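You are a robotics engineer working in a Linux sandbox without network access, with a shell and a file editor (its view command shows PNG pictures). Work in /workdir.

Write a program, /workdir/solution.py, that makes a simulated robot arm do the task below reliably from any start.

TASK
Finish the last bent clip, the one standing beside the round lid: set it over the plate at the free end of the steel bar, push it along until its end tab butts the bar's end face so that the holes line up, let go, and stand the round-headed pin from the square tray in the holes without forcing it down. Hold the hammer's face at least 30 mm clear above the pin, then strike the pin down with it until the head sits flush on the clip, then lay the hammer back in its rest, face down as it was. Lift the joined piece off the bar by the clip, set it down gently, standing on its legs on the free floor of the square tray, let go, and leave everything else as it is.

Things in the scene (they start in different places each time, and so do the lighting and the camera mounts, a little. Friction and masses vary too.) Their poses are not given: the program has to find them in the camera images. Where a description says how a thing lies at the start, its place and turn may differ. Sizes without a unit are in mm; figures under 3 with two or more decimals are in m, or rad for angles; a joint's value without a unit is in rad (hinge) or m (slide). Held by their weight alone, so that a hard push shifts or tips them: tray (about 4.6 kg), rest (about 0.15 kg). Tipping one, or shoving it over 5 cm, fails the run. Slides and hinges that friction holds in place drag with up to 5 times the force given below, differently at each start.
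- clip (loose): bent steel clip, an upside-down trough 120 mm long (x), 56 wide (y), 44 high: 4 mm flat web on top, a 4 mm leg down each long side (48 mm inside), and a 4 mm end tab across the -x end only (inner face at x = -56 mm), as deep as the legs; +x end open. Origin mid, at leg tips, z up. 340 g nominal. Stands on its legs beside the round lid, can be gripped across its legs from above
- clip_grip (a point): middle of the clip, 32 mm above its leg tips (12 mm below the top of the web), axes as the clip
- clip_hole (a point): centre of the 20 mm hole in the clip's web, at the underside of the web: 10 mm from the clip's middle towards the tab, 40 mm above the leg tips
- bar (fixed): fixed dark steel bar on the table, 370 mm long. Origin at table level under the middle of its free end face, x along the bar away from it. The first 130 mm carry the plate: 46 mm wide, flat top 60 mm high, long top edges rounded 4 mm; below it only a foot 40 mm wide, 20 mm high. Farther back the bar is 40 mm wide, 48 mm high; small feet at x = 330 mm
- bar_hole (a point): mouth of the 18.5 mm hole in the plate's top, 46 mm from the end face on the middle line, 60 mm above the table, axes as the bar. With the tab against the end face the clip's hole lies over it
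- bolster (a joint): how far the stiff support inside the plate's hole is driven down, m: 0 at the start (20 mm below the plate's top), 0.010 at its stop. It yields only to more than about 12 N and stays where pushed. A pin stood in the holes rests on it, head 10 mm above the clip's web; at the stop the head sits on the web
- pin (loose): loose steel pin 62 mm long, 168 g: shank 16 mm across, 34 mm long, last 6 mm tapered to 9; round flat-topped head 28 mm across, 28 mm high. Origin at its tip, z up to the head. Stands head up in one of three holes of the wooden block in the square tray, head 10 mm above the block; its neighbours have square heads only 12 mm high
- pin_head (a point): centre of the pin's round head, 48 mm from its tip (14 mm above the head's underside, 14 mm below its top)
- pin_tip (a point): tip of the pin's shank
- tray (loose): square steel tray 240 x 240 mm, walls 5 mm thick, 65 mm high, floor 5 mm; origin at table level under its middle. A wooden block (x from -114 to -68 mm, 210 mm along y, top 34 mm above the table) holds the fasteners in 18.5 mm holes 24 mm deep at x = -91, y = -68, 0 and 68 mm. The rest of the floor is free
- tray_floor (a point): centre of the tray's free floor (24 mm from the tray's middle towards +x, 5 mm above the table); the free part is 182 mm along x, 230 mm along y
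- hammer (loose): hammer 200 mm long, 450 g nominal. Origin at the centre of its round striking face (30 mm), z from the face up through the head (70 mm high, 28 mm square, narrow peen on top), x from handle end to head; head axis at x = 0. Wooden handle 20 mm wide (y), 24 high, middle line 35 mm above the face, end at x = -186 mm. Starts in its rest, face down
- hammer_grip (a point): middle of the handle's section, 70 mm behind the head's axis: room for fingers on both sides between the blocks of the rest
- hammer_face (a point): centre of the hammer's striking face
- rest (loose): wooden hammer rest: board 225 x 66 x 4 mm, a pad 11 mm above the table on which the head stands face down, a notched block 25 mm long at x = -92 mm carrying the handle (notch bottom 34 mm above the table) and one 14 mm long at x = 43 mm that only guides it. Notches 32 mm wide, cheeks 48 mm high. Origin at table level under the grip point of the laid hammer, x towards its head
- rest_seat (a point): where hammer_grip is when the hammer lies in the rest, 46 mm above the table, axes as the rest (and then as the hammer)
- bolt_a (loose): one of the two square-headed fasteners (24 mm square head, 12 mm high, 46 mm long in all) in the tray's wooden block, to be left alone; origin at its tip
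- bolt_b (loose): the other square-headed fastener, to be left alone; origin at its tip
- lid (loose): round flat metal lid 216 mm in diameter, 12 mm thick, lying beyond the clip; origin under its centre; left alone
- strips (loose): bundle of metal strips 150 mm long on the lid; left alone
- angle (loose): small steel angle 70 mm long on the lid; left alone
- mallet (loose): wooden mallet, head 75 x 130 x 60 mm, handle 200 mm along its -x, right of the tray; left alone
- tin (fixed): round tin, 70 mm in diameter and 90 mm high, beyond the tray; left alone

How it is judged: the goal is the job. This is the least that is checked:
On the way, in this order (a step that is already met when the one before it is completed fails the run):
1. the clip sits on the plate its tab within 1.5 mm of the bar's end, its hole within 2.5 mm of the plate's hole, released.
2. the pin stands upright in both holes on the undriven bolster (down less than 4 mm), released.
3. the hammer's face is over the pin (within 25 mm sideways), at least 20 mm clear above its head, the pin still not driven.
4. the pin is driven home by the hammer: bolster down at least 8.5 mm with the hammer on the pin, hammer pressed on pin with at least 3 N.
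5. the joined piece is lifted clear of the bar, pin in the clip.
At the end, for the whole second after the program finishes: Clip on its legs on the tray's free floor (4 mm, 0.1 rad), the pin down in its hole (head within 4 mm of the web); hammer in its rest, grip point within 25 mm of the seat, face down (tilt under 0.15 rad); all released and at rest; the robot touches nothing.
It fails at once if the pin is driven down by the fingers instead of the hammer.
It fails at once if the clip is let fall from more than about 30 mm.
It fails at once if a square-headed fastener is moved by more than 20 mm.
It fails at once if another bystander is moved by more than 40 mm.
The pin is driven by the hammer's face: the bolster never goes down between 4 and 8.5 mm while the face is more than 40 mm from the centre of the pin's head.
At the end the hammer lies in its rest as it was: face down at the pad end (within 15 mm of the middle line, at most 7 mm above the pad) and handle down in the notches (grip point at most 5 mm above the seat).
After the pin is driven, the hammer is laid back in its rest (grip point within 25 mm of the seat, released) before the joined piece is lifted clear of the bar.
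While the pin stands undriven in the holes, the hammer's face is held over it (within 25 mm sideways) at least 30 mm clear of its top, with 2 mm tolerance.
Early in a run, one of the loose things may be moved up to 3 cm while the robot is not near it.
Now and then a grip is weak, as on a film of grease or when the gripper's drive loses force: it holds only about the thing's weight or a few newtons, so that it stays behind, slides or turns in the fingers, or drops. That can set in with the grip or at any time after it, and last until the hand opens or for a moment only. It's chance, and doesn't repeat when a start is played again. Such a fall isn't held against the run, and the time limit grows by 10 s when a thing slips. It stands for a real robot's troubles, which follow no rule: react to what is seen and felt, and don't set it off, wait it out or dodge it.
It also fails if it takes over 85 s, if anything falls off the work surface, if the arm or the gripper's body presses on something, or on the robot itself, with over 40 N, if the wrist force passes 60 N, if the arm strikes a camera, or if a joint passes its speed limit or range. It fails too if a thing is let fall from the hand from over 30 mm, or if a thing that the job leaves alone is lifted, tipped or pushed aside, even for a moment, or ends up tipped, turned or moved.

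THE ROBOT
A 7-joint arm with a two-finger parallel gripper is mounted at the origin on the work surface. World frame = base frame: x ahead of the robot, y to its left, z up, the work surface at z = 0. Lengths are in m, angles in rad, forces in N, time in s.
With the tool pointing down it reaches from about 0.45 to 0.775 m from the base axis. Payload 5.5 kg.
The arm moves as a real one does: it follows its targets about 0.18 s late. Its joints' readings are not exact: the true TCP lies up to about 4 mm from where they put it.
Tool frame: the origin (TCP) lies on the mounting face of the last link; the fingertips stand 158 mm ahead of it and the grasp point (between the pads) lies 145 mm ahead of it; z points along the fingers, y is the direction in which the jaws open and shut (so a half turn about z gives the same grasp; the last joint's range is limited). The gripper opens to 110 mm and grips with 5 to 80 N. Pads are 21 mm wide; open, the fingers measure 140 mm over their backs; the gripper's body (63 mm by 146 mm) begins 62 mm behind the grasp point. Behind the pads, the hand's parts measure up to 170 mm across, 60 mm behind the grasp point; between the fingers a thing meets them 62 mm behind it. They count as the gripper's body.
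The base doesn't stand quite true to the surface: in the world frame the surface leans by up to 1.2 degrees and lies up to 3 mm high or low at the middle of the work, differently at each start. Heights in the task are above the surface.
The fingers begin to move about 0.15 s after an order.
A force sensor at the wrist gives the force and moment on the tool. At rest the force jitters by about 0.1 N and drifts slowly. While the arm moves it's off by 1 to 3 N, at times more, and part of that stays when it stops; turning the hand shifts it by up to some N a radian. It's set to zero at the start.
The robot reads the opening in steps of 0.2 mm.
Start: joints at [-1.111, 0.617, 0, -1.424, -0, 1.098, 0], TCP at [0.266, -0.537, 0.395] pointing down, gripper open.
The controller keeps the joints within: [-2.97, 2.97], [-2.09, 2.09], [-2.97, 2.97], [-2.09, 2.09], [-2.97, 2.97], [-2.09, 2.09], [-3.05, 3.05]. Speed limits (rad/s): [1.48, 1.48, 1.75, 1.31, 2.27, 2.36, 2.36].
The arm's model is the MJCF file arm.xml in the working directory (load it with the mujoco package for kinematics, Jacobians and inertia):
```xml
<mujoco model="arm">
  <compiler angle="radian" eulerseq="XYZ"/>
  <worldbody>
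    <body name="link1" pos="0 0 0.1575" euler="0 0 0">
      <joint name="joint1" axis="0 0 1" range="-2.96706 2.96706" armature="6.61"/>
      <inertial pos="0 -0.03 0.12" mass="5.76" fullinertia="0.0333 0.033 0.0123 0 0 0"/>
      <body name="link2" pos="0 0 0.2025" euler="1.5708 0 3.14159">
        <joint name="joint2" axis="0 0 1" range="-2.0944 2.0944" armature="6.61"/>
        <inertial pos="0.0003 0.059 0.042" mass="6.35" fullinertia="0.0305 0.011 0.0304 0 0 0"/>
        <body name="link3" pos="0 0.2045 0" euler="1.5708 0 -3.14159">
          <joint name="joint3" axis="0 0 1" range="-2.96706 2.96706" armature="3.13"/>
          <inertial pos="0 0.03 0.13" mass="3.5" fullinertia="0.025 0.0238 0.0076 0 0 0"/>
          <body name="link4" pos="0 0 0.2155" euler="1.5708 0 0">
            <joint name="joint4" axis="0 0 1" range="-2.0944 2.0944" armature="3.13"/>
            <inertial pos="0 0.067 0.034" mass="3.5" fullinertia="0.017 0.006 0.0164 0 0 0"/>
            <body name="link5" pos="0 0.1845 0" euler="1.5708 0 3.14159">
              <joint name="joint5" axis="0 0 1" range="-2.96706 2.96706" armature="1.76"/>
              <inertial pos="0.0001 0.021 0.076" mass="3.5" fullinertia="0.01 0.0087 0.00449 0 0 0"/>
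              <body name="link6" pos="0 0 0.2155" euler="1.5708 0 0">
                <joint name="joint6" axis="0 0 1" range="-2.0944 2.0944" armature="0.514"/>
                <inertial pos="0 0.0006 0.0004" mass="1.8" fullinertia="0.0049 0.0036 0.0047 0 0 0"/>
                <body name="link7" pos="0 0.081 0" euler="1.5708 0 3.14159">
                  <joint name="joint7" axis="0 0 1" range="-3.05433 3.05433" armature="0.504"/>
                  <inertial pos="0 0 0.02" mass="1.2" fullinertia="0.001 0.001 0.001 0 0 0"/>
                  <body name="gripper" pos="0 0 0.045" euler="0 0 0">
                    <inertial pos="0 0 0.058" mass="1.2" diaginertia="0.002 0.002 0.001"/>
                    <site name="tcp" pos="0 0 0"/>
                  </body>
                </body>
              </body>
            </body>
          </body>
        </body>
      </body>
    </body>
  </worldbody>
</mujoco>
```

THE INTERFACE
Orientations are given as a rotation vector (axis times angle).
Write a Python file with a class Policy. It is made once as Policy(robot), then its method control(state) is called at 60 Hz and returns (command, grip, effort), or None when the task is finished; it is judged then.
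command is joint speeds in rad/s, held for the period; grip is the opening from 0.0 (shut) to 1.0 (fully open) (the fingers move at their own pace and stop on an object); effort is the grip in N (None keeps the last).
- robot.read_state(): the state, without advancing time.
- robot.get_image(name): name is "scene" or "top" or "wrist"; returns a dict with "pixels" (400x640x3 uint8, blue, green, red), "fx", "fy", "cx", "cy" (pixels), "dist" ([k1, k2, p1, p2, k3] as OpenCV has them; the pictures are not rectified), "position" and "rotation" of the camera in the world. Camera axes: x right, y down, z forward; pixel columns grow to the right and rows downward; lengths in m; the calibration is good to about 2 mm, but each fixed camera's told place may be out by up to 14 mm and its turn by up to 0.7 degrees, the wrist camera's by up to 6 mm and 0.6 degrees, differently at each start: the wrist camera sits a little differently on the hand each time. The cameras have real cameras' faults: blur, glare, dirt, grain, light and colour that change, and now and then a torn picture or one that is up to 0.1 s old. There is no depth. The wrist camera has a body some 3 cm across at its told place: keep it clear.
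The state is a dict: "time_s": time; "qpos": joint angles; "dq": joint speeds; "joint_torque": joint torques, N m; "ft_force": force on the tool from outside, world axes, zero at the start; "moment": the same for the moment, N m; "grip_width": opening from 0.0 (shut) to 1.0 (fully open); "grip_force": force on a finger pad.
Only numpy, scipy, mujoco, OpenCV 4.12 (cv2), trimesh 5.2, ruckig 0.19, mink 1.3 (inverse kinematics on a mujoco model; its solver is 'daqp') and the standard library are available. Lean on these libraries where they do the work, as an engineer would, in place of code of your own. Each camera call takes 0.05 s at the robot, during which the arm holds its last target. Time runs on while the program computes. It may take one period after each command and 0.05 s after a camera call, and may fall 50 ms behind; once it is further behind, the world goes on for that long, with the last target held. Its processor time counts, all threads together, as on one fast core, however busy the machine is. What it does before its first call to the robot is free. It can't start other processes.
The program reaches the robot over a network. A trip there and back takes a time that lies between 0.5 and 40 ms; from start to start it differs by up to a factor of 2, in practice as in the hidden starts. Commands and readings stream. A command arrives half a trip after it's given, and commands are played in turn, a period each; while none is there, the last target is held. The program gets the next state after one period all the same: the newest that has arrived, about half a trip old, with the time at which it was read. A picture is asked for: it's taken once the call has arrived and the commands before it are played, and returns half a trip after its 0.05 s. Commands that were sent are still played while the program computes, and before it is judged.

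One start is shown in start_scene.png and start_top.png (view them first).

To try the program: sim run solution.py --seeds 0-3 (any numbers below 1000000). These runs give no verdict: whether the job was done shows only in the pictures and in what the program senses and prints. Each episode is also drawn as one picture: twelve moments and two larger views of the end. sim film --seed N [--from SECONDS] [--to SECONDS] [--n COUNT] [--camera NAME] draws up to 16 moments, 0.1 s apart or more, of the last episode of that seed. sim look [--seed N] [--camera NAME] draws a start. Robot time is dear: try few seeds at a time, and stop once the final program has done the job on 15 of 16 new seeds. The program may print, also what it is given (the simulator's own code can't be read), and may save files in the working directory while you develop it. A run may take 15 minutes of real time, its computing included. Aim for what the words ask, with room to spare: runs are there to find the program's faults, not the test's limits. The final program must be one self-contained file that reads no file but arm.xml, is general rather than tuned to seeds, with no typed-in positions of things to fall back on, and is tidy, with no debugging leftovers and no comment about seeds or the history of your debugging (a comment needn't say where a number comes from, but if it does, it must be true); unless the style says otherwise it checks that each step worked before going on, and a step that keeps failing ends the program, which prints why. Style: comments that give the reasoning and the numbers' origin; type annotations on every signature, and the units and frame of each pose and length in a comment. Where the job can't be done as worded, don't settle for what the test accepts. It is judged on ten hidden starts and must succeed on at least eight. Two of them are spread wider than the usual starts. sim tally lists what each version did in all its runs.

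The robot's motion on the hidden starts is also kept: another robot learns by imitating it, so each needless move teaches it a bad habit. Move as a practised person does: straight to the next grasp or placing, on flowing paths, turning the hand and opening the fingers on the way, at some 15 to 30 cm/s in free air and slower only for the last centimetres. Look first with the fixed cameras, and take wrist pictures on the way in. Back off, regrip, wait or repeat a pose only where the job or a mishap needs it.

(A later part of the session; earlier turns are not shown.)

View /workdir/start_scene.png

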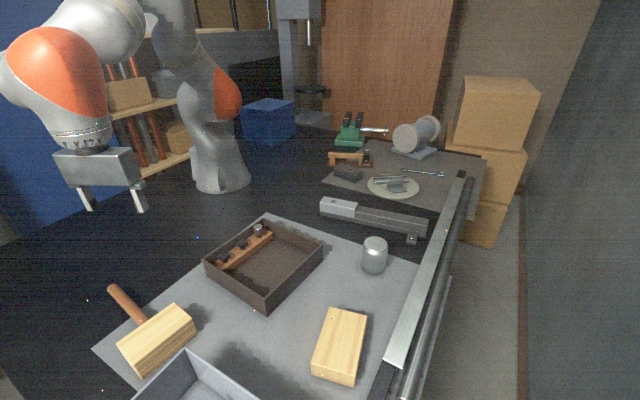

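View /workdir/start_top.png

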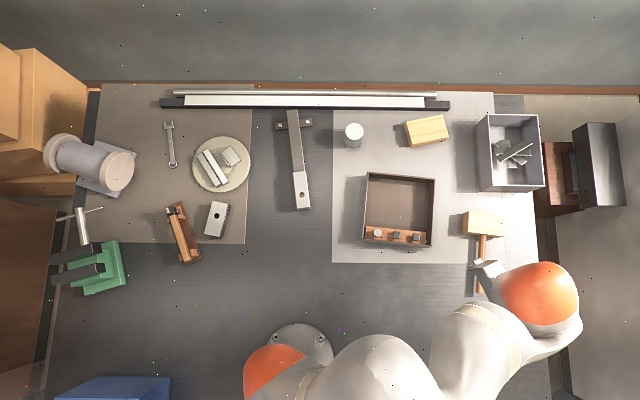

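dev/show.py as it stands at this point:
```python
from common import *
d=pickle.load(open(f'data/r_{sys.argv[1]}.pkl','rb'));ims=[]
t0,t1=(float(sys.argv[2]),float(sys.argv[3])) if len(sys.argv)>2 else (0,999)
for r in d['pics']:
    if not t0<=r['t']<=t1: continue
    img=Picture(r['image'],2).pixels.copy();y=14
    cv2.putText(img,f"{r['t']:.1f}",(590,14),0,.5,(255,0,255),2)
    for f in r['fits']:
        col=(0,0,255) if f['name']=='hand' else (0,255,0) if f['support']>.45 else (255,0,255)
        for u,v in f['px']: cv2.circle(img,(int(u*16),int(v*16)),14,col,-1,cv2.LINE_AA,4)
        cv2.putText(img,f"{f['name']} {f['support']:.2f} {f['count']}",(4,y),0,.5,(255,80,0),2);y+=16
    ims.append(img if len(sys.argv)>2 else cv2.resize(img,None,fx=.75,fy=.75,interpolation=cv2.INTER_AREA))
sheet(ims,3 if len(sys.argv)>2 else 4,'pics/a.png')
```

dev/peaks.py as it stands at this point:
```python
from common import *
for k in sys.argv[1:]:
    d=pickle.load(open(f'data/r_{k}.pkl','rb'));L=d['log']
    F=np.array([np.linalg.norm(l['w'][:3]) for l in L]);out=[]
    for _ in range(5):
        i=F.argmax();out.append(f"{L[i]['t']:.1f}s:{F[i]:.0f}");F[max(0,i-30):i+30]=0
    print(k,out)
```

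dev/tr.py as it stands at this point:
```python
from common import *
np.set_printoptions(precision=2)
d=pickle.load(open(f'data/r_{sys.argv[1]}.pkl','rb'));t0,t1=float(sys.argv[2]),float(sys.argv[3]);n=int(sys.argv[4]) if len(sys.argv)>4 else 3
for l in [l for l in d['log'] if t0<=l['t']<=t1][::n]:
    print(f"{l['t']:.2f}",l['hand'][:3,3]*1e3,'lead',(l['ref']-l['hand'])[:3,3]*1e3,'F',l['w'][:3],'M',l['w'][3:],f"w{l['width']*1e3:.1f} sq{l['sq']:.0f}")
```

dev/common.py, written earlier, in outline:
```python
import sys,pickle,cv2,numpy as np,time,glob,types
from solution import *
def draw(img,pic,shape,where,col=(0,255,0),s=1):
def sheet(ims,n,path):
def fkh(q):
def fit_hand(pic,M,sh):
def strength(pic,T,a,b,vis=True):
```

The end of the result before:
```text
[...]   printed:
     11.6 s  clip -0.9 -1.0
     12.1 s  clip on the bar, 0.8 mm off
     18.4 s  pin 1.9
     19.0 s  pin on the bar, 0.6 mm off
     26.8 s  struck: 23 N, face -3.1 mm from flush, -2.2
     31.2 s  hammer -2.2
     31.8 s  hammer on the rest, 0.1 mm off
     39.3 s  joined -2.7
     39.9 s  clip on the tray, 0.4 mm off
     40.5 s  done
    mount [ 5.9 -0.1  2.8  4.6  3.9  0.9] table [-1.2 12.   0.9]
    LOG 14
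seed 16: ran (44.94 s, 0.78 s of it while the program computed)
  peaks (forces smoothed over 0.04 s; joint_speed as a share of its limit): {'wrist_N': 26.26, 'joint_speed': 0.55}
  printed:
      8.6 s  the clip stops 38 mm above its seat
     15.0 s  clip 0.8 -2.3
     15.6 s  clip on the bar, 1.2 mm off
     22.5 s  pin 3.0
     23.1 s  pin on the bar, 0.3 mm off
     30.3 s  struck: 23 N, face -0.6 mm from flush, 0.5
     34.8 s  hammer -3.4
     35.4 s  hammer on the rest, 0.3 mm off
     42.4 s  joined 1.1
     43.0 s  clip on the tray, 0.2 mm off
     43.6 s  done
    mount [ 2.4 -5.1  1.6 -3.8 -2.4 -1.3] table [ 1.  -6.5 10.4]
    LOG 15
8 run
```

```bash
cd /workdir; python dev/show.py 15 0 13.5; python dev/peaks.py 9 10 11 12 13 14 15 16; python dev/tr.py 15 7.9 8.8 3; echo; python dev/tr.py 16 36.3 39.5 4; cp pics/a.png pics/b.png; python dev/show.py 16 35 42
```

View /workdir/pics/b.png

View /workdir/pics/a.png

```text
9 ['11.3s:13', '20.0s:9', '7.0s:9', '12.4s:8', '25.1s:7']
10 ['25.7s:27', '10.2s:17', '29.0s:12', '35.8s:11', '11.6s:10']
11 ['26.5s:27', '37.4s:17', '6.7s:16', '11.4s:14', '30.4s:12']
12 ['26.6s:30', '9.9s:17', '8.9s:12', '11.3s:10', '19.3s:9']
13 ['26.0s:28', '9.5s:15', '30.0s:13', '6.4s:10', '18.8s:9']
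14 ['26.9s:30', '5.8s:14', '10.2s:13', '18.5s:10', '11.6s:10']
15 ['30.4s:27', '8.6s:14', '42.5s:13', '34.9s:11', '22.5s:9']
16 ['28.0s:27', '10.1s:16', '11.3s:9', '19.8s:9', '42.8s:8']
7.90 [539.1   52.48 126.26] lead [-1.22 -9.63 -0.5 ] F [ 1.52  0.89 -4.92] M [ 0.   -0.11 -0.02] w55.7 sq25
7.95 [538.68  49.37 126.31] lead [-0.81 -7.   -2.6 ] F [ 1.32 -0.2  -4.83] M [-0.01 -0.11 -0.02] w55.7 sq25
8.00 [538.31  46.92 126.14] lead [-0.48 -4.88 -6.28] F [ 1.47  0.49 -3.81] M [-0.03 -0.11 -0.02] w55.7 sq25
8.05 [538.13  45.15 125.48] lead [ -0.31  -3.14 -10.78] F [ 1.8   0.09 -4.02] M [-0.01 -0.1  -0.01] w55.7 sq25
8.10 [538.04  43.94 123.91] lead [ -0.22  -1.93 -14.96] F [ 1.67  0.33 -4.02] M [ 0.   -0.11 -0.01] w55.7 sq25
8.15 [537.98  43.14 121.21] lead [ -0.17  -1.13 -17.89] F [ 1.06  0.63 -2.87] M [ 0.   -0.11 -0.01] w55.7 sq25
8.20 [537.94  42.66 117.44] lead [ -0.15  -0.66 -18.9 ] F [ 2.2   0.09 -2.64] M [ 0.02 -0.11 -0.02] w55.7 sq25
8.25 [537.9   42.38 112.92] lead [ -0.15  -0.4  -17.44] F [ 1.39  0.18 -4.12] M [ 0.03 -0.12 -0.01] w55.9 sq9
8.30 [537.83  42.21 108.14] lead [ -0.12  -0.23 -15.17] F [ 1.46 -0.12 -4.35] M [ 0.04 -0.13 -0.01] w55.9 sq9
8.35 [537.75  42.11 103.69] lead [ -0.08  -0.15 -13.22] F [ 1.39  0.48 -5.17] M [ 0.04 -0.12 -0.01] w55.9 sq9
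8.40 [537.68  42.05  99.85] lead [ -0.05  -0.1  -11.87] F [ 1.3   0.81 -4.04] M [ 0.03 -0.11 -0.01] w55.9 sq9
8.45 [537.63  42.01  96.52] lead [ -0.04  -0.07 -11.04] F [ 1.03  0.89 -4.82] M [ 0.04 -0.11 -0.01] w55.9 sq9
8.50 [537.6   41.98  93.52] lead [ -0.05  -0.05 -10.54] F [ 1.21  1.29 -5.06] M [ 0.03 -0.12 -0.01] w55.9 sq9
8.55 [537.56  41.97  90.74] lead [ -0.06  -0.05 -10.26] F [ 1.24  0.9  -4.18] M [ 0.05 -0.11 -0.01] w55.9 sq9
8.60 [537.68  42.27  88.2 ] lead [-0.03 -0.31  1.14] F [ 2.34 11.85  2.38] M [ 2.38 -0.24 -0.04] w55.9 sq9
8.65 [537.67  42.66  85.8 ] lead [-0.02 -0.69  4.05] F [ 3.   10.06 -7.07] M [ 2.14 -0.36  0.11] w55.7 sq25
8.70 [537.4   42.66  85.57] lead [ 0.25 -0.7   5.95] F [ 1.96 10.68 -7.3 ] M [ 2.14 -0.22  0.14] w55.7 sq25
8.75 [537.41  42.66  86.72] lead [ 0.24 -0.7   8.28] F [ 2.21 10.31 -6.23] M [ 2.04 -0.2   0.11] w55.7 sq25
8.80 [537.47  42.54  88.23] lead [ 0.18 -0.58 12.18] F [ 2.17  5.43 -4.49] M [ 0.97 -0.16 -0.01] w55.7 sq25

36.30 [565.43  22.92  48.74] lead [ 0.02 -0.01 -0.3 ] F [0.46 0.48 0.07] M [-0.    0.01  0.01] w68.2 sq0
36.37 [565.43  22.92  48.6 ] lead [ 0.02 -0.01 -0.13] F [-1.14  0.3   4.84] M [-0.08  0.25 -0.02] w55.7 sq30
36.43 [565.44  22.92  48.59] lead [ 0.01 -0.    0.78] F [-1.67  0.19  5.88] M [-0.1   0.36 -0.01] w55.7 sq30
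36.50 [565.42  22.91  48.63] lead [0.03 0.   4.11] F [ 0.01  0.24 -0.45] M [-0.03  0.08 -0.01] w55.7 sq30
36.57 [565.3   22.91  49.05] lead [ 0.15  0.   10.55] F [ 0.16  0.35 -5.58] M [ 0.01 -0.    0.  ] w55.7 sq30
36.63 [565.2   22.9   51.05] lead [ 0.25  0.01 18.85] F [ 0.45 -0.02 -6.43] M [ 0. -0.  0.] w55.7 sq30
36.70 [565.15  22.91  55.47] lead [ 0.29 -0.   27.03] F [ 0.22  0.86 -7.03] M [ 0.   -0.01  0.01] w55.7 sq30
36.83 [565.3   22.92  72.3 ] lead [ 0.15 -0.01 23.49] F [-2.18  0.04 -2.86] M [-0.03  0.53 -0.05] w55.7 sq30
36.90 [565.26  22.88  80.37] lead [ 0.2  -0.   27.94] F [-1.4  -0.24 -5.72] M [-0.04  0.41 -0.03] w55.7 sq30
36.97 [565.22  22.9   88.41] lead [ 0.7  -0.93 30.02] F [-2.02  0.12 -5.54] M [-0.02  0.21 -0.01] w55.7 sq30
37.03 [565.42  22.84  98.14] lead [ 2.19 -4.29 26.96] F [ 0.45  1.08 -6.07] M [ 0.03 -0.    0.  ] w55.7 sq30
37.10 [565.85  22.26 107.94] lead [  5.11 -10.73  20.28] F [ 0.47  0.86 -4.44] M [0.09 0.03 0.01] w55.7 sq30
37.17 [566.96  20.23 116.18] lead [  8.94 -19.5   12.34] F [-0.15  0.4  -3.19] M [0.13 0.05 0.01] w55.7 sq30
37.23 [569.18  15.73 121.95] lead [ 12.99 -29.76   5.67] F [-0.72  1.34 -3.3 ] M [0.17 0.06 0.01] w55.7 sq30
37.30 [572.74   8.12 125.11] lead [ 16.46 -40.26   2.  ] F [-0.25  1.81 -3.35] M [0.18 0.07 0.01] w55.7 sq30
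37.37 [577.66  -2.94 126.38] lead [ 18.44 -49.08   0.85] F [-0.28  1.65 -4.59] M [0.19 0.05 0.01] w55.7 sq30
37.43 [583.63 -17.38 126.77] lead [ 18.71 -55.12   0.45] F [-0.16  2.38 -4.37] M [0.14 0.02 0.01] w55.7 sq30
37.50 [590.09 -34.43 126.88] lead [ 17.79 -58.99   0.34] F [-0.19  1.54 -3.76] M [ 0.09 -0.02  0.01] w55.7 sq30
37.57 [596.53 -53.21 126.98] lead [ 16.15 -61.6    0.24] F [ 0.93  0.26 -3.33] M [ 0.07 -0.03  0.  ] w55.7 sq30
37.63 [602.56 -73.08 127.03] lead [ 14.16 -63.51   0.19] F [-1.11  0.51 -3.6 ] M [ 0.05 -0.04  0.  ] w55.7 sq30
37.70 [608.   -93.73 127.05] lead [ 11.99 -65.03   0.17] F [ 2.03  1.78 -4.38] M [ 0.03 -0.04  0.01] w55.7 sq30
37.77 [ 612.77 -114.96  127.05] lead [  9.69 -66.33   0.17] F [ 1.51  0.49 -4.57] M [ 0.03 -0.05  0.01] w55.7 sq30
37.83 [ 616.8  -136.69  127.05] lead [  7.31 -67.46   0.17] F [ 0.52 -0.17 -4.45] M [ 0.02 -0.06  0.01] w55.7 sq30
37.90 [ 620.07 -158.82  127.05] lead [  4.85 -68.49   0.17] F [ 2.92 -1.26 -4.48] M [ 0.01 -0.06  0.01] w55.7 sq30
37.97 [ 622.55 -181.34  127.05] lead [  2.33 -69.4    0.17] F [ 3.43 -0.77 -2.78] M [ 0.01 -0.06  0.01] w55.7 sq30
38.03 [ 624.2  -204.2   127.04] lead [ -0.25 -70.2    0.18] F [ 0.77  0.6  -4.14] M [ 0.02 -0.05  0.01] w55.7 sq30
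38.10 [ 625.02 -227.36  127.03] lead [ -2.8  -70.23   0.19] F [ 1.86 -0.37 -4.67] M [ 0.01 -0.05  0.  ] w55.7 sq30
38.17 [ 624.98 -250.76  127.03] lead [ -5.01 -67.46   0.19] F [ 2.06 -0.51 -2.32] M [-0.01 -0.06  0.  ] w55.7 sq30
38.23 [ 624.08 -273.96  127.02] lead [ -6.34 -60.51   0.2 ] F [ 1.36 -1.31 -4.61] M [-0.07 -0.06  0.01] w55.7 sq30
38.30 [ 622.43 -295.81  127.01] lead [ -6.52 -50.17   0.18] F [-1.29 -2.53 -3.58] M [-0.15 -0.03  0.01] w55.7 sq30
38.37 [ 620.38 -314.92  127.07] lead [ -5.64 -37.81  -0.78] F [-0.06 -3.31 -5.13] M [-0.21 -0.02  0.01] w55.7 sq30
38.43 [ 618.27 -330.26  126.92] lead [ -3.98 -25.01  -4.01] F [ 0.58 -2.88 -5.37] M [-0.23  0.01  0.01] w55.7 sq30
38.50 [ 616.54 -341.36  126.3 ] lead [ -2.31 -14.25 -10.21] F [ 0.51 -1.82 -3.81] M [-0.23  0.02  0.01] w55.7 sq30
38.57 [ 615.41 -348.34  124.26] lead [ -1.19  -7.28 -17.68] F [ 0.08 -1.05 -3.61] M [-0.17  0.02  0.  ] w55.7 sq30
38.63 [ 614.82 -352.11  119.92] lead [ -0.6   -3.5  -23.94] F [-0.02 -0.52 -2.72] M [-0.1   0.    0.01] w55.7 sq30
38.70 [ 614.53 -353.96  113.12] lead [ -0.31  -1.65 -27.8 ] F [ 1.62 -0.78 -2.46] M [-0.05 -0.    0.01] w55.7 sq30
38.83 [ 614.11 -355.12   96.66] lead [  0.11  -0.5  -21.74] F [ 0.07  0.75 -5.68] M [0.01 0.02 0.  ] w55.7 sq30
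38.90 [ 614.18 -355.38   90.23] lead [  0.05  -0.24 -24.03] F [ 0.69  0.67 -3.25] M [-0.02 -0.02  0.01] w55.7 sq30
38.97 [ 614.24 -355.52   82.57] lead [ -0.01  -0.09 -21.97] F [-0.04 -0.42 -5.89] M [-0.01 -0.02  0.01] w55.7 sq30
39.03 [ 614.17 -355.53   74.49] lead [  0.05  -0.09 -16.25] F [ 0.44 -1.54 -6.25] M [ 0.   -0.01  0.01] w55.7 sq30
39.10 [ 614.07 -355.48   67.62] lead [  0.19  -0.15 -10.91] F [ 0.53 -0.78 -6.79] M [ 0.   -0.02 -0.  ] w55.7 sq12
39.17 [ 614.01 -355.47   62.82] lead [ 0.28 -0.18 -9.29] F [ 0.69  0.04 -5.84] M [-0. -0.  0.] w55.7 sq12
39.23 [ 614.06 -355.5    59.44] lead [ 0.26 -0.17 -9.25] F [ 0.35 -0.06 -4.72] M [-0.   -0.01  0.01] w55.7 sq12
39.30 [ 614.19 -355.58   56.44] lead [ 0.16 -0.1  -9.55] F [ 0.26 -0.27 -1.2 ] M [-0.02  0.01  0.01] w55.7 sq12
39.37 [ 614.31 -355.63   53.38] lead [-0.04 -0.01  1.95] F [0.74 0.48 3.15] M [ 0.15  0.02 -0.  ] w55.4 sq30
39.43 [ 614.25 -355.62   51.59] lead [ 0.03 -0.02  5.1 ] F [ 1.89 -0.85 -3.63] M [-0.11 -0.15 -0.  ] w55.7 sq30
39.50 [ 614.13 -355.56   52.76] lead [ 0.15 -0.08  8.14] F [ 0.42  0.04 -3.02] M [0.01 0.03 0.01] w55.4 sq30
```

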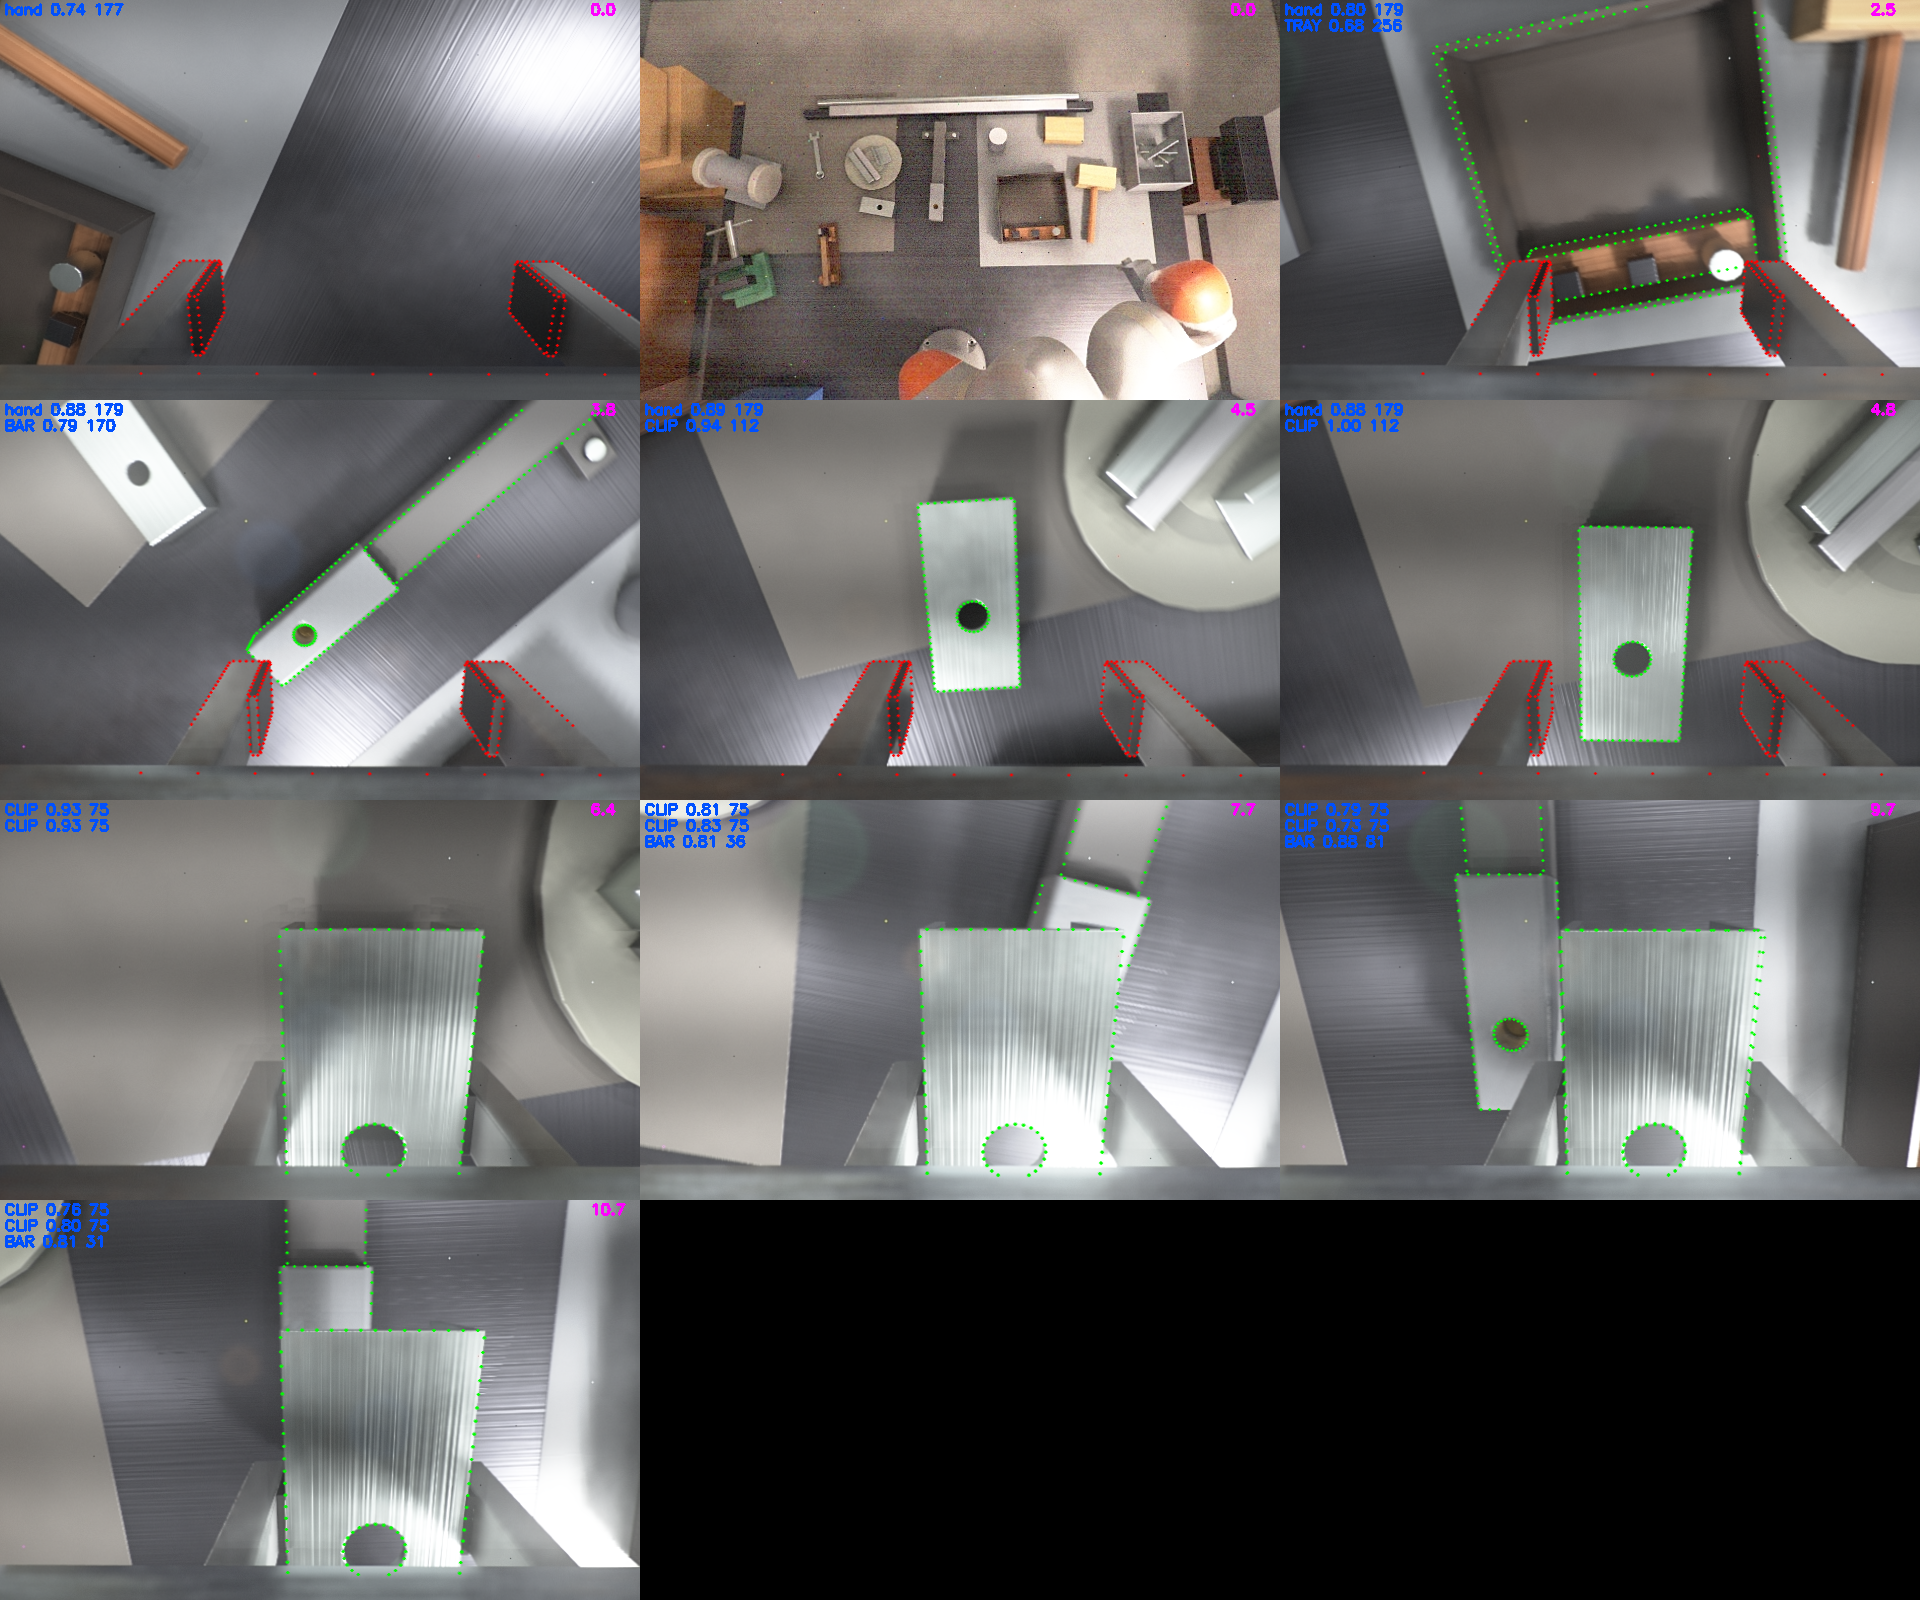

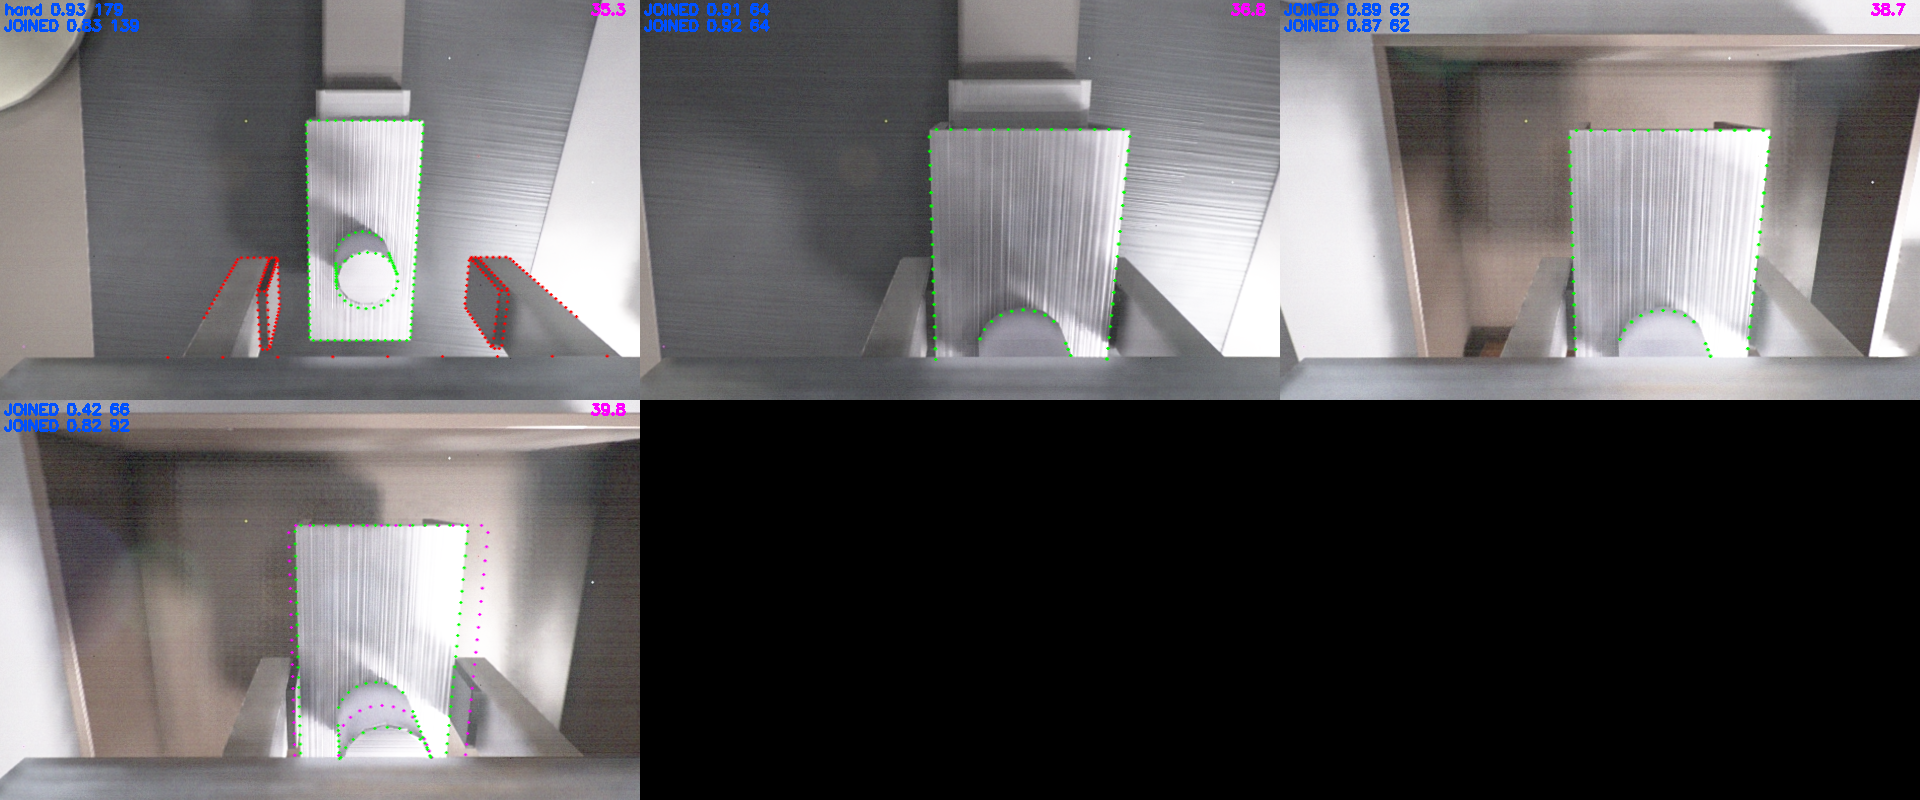

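```bash
cd /workdir; cat > dev/t_bias.py <<'E'
from common import *
Z=dict(CLIP=None,PIN=None,HAMMER=.011,JOINED=.02,BAR=0,TRAY=0,REST=0);S={}
for k in sys.argv[1:]:
    d=pickle.load(open(f'data/r_{k}.pkl','rb'));o=''
    for r in d['pics']:
        if r['held']: continue
        hand=from_twist(np.r_[r['image']['position'],r['image']['rotation']])@inverse(d['told'])
        for f in r['fits']:
            if f['name']=='hand' or f['support']<.45: continue
            z=(inverse(d['table'])@hand@d['mount']@f['pose'])[2,3]
            z0=Z[f['name']]
            if z0 is None: z0={'CLIP':(0,.02),'PIN':(.01,.04)}[f['name']][int(z>{'CLIP':.01,'PIN':.025}[f['name']])]
            if f['name']=='JOINED' and r['t']>d['said'][-1][0]-1.5: z0=.005
            o+=f"{f['name'][0]}{(z-z0)*1e3:+.1f} ";S.setdefault((f['name'],z0),[]).append((z-z0)*1e3)
    print(k,o)
for n,v in S.items(): print(n,len(v),np.round([np.median(v),np.std(v)],1))
E
python dev/t_bias.py 9 10 11 12 13 14 15 16
cat > dev/t_hand3.py <<'E'
from common import *
def hs(o,z):
    s=hand_shape(o);s.without(lambda p:p[:,2]>70);s.spacing=3.5;s.line((31.5,-45,z),(31.5,45,z),(1,0,0),(1,0,0));s.boxes[0,0,2]=z/1e3;return s
P=[]
for k in range(1,17):
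    d=pickle.load(open(f'data/r_{k}.pkl','rb'));M=d['told'];o=[]
    for r in d['pics'][:6]:
        if not any(f['name']=='hand' for f in r['fits']): continue
        pic=Picture(r['image'],2);sh=hs(r['width'],74.3)
        fs=[pic.fit(sh,inverse(d['mount'])@from_twist([0,0,0,0,p,0]),[.003]*3+[.012]*3,(4,2.5,2)) for p in np.arange(-.027,.028,.009)]
        f=max(fs,key=lambda f:f.merit);o.append(to_twist(inverse(M)@inverse(f.pose))*1e3)
    P.append(np.median(o,0));print(k,P[-1].round(1),np.array(o)[:,3].round(0),'was',(to_twist(inverse(M)@d['mount'])*1e3).round(1))
print(np.mean(P,0),np.std(P,0))
E
OMP_NUM_THREADS=1 python dev/t_hand3.py
```

```text
9 T+0.2 B+1.1 C-0.3 C-0.3 C+0.2 T+1.5 P-1.9 T+1.3 P-4.0 P-3.3 R+1.9 H-2.1 R-2.4 H-2.8 
10 T-0.3 B+0.9 C-0.6 C+0.1 C+1.1 T+1.4 P-2.9 T+1.4 P-3.7 P-3.4 R+1.2 H-2.0 R-0.0 H+0.6 H-0.4 J+1.7 J+0.6 J+1.6 
11 T+0.6 B+1.6 C+0.5 C-0.2 C+0.4 T-1.6 P-2.4 T-2.2 P-2.7 P-1.0 R+0.5 H-0.8 R+0.8 H-1.3 H-1.5 J+1.5 J+1.0 J+0.8 
12 T+0.6 B+1.0 C+0.7 C-0.2 C-0.0 T-0.2 P-2.8 T+0.0 P-5.5 P-0.8 R+0.7 H-1.4 R+0.6 H-2.6 H-2.1 J+1.6 J+0.8 J+0.6 
13 T+0.2 B-0.8 C+0.6 C+0.1 C-0.2 T+0.3 P-0.8 T+0.1 P-5.1 P-1.9 R+4.2 H-1.7 R+1.4 H-0.5 H-1.4 J+0.5 J+0.0 J+0.6 
14 T+2.8 B-0.1 C-0.3 C-0.4 C-0.7 T+1.9 P-0.5 T+1.7 P-4.4 P-2.7 R+1.8 H-5.8 R+1.4 H-0.3 H-0.5 J+1.1 J-0.1 J-1.3 
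15 T-0.1 B+1.3 C+1.1 C-0.2 C+0.1 T-0.0 P-2.5 T+0.4 P-6.9 P-1.3 R+1.0 H-2.9 R-0.6 H-2.5 H-2.3 J+1.9 J+0.5 J+2.2 
16 T+0.5 B+0.7 C-0.7 C-0.9 C+0.0 T+0.9 P-2.7 T+1.2 P-5.7 P-1.3 R+1.1 H-0.4 R+0.9 H-1.0 H-2.1 J+0.9 J+0.2 J+1.7 
('TRAY', 0) 24 [0.4 1. ]
('BAR', 0) 8 [1.  0.7]
('CLIP', 0) 16 [-0.2  0.5]
('CLIP', 0.02) 8 [0.1 0.5]
('PIN', 0.01) 16 [-2.9  1.7]
('PIN', 0.04) 8 [-1.6  1. ]
('REST', 0) 16 [1.  1.3]
('HAMMER', 0.011) 23 [-1.5  1.3]
('JOINED', 0.02) 14 [0.8 0.6]
('JOINED', 0.005) 7 [0.8 1.1]
1 [ 0.3  0.5 -4.4 -9.   5.5  6.4] [ -9.  -8.  -9. -10.  -9.] was [ 0.5  1.9 -4.7  0.5  4.7  6.6]
2 [ 1.3 -4.6 -2.7 -0.3 -8.3 -3. ] [-0.  0. -0. -1. -1.] was [ 0.9 -5.2 -2.7 -4.  -5.9 -2.9]
3 [ -0.4   2.2  -1.4 -13.8  -1.2  -3.3] [-16. -12. -14. -14. -14.] was [-0.4  4.1 -2.2  0.3 -1.  -2.7]
4 [ 0.7 -1.   1.9 -0.8  1.2  4.5] [-0. -1. -1. -1. -1.] was [ 0.6 -1.6  1.9 -4.8  2.1  4. ]
5 [-1.1 -2.1  1.  -7.7 -2.   0.3] [-7. -8. -8. -8. -8.] was [-1.  -1.9  1.1 -5.9 -2.7  0.4]
6 [-1.4 -1.5  3.3  2.9  5.1  2.4] [3. 3. 3. 2. 1.] was [-1.  -1.6  3.2  1.9  2.6  4.3]
7 [ 3.5 -2.2  0.1  0.9 -4.1 -5.1] [ 1.  7. -1.  1.  1.] was [ 3.3 -2.1 -0.   2.1 -2.  -3.5]
8 [ 3.7 -1.1  0.4 -0.5 -5.5  8.2] [ 2. -0.  0. -1. -2.] was [ 3.4 -0.9  0.4  1.5 -3.1  6.6]
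9 [  1.5  -4.8  -4.6  -0.4 -13.7   0.7] [ 2. -0. -1. -1. -0.] was [ 0.8 -4.5 -4.4  1.1 -9.7 -0.3]
10 [ 4.  -3.6 -4.5 -3.6  6.5  3.1] [-1. -4. -4. -3. -4.] was [ 4.3 -3.4 -4.5 -2.   4.8  4.2]
11 [-0.1 -0.1  3.5 -3.   9.9 -2. ] [-2. -3. -2. -3. -4.] was [ 0.6 -0.   3.4 -1.7  6.2 -0.1]
12 [-1.3 -2.1  1.  -7.5 -1.1  0.1] [-7. -9. -7. -7. -8.] was [-1.1 -2.   0.9 -6.6 -1.3  1.5]
13 [-0.9 -2.4  1.6 -6.4 -8.  -1.2] [ -8. -19.  -6.  -6.  -6.] was [-1.2 -2.3  1.7 -5.7 -5.6 -0.8]
14 [ 6.  -0.2  2.8  4.5  3.4  1.2] [3. 5. 5. 3. 5.] was [ 5.9 -0.1  2.8  4.6  3.9  0.9]
15 [ 2.6 -3.6  1.2  7.5 -3.7 -2. ] [6. 5. 8. 8. 8.] was [ 2.4 -5.1  1.6 -3.8 -2.4 -1.3]
16 [-0.8 -3.5 -0.5 -0.4  3.1  1.6] [ 0. -2.  0. -1. -0.] was [-0.6 -3.5 -0.6 -0.6  2.2  2.4]
[ 1.1091 -1.8936 -0.0964 -2.3448 -0.8155  0.7423] [2.1869 1.8503 2.6131 5.3044 6.1097 3.4879]
```

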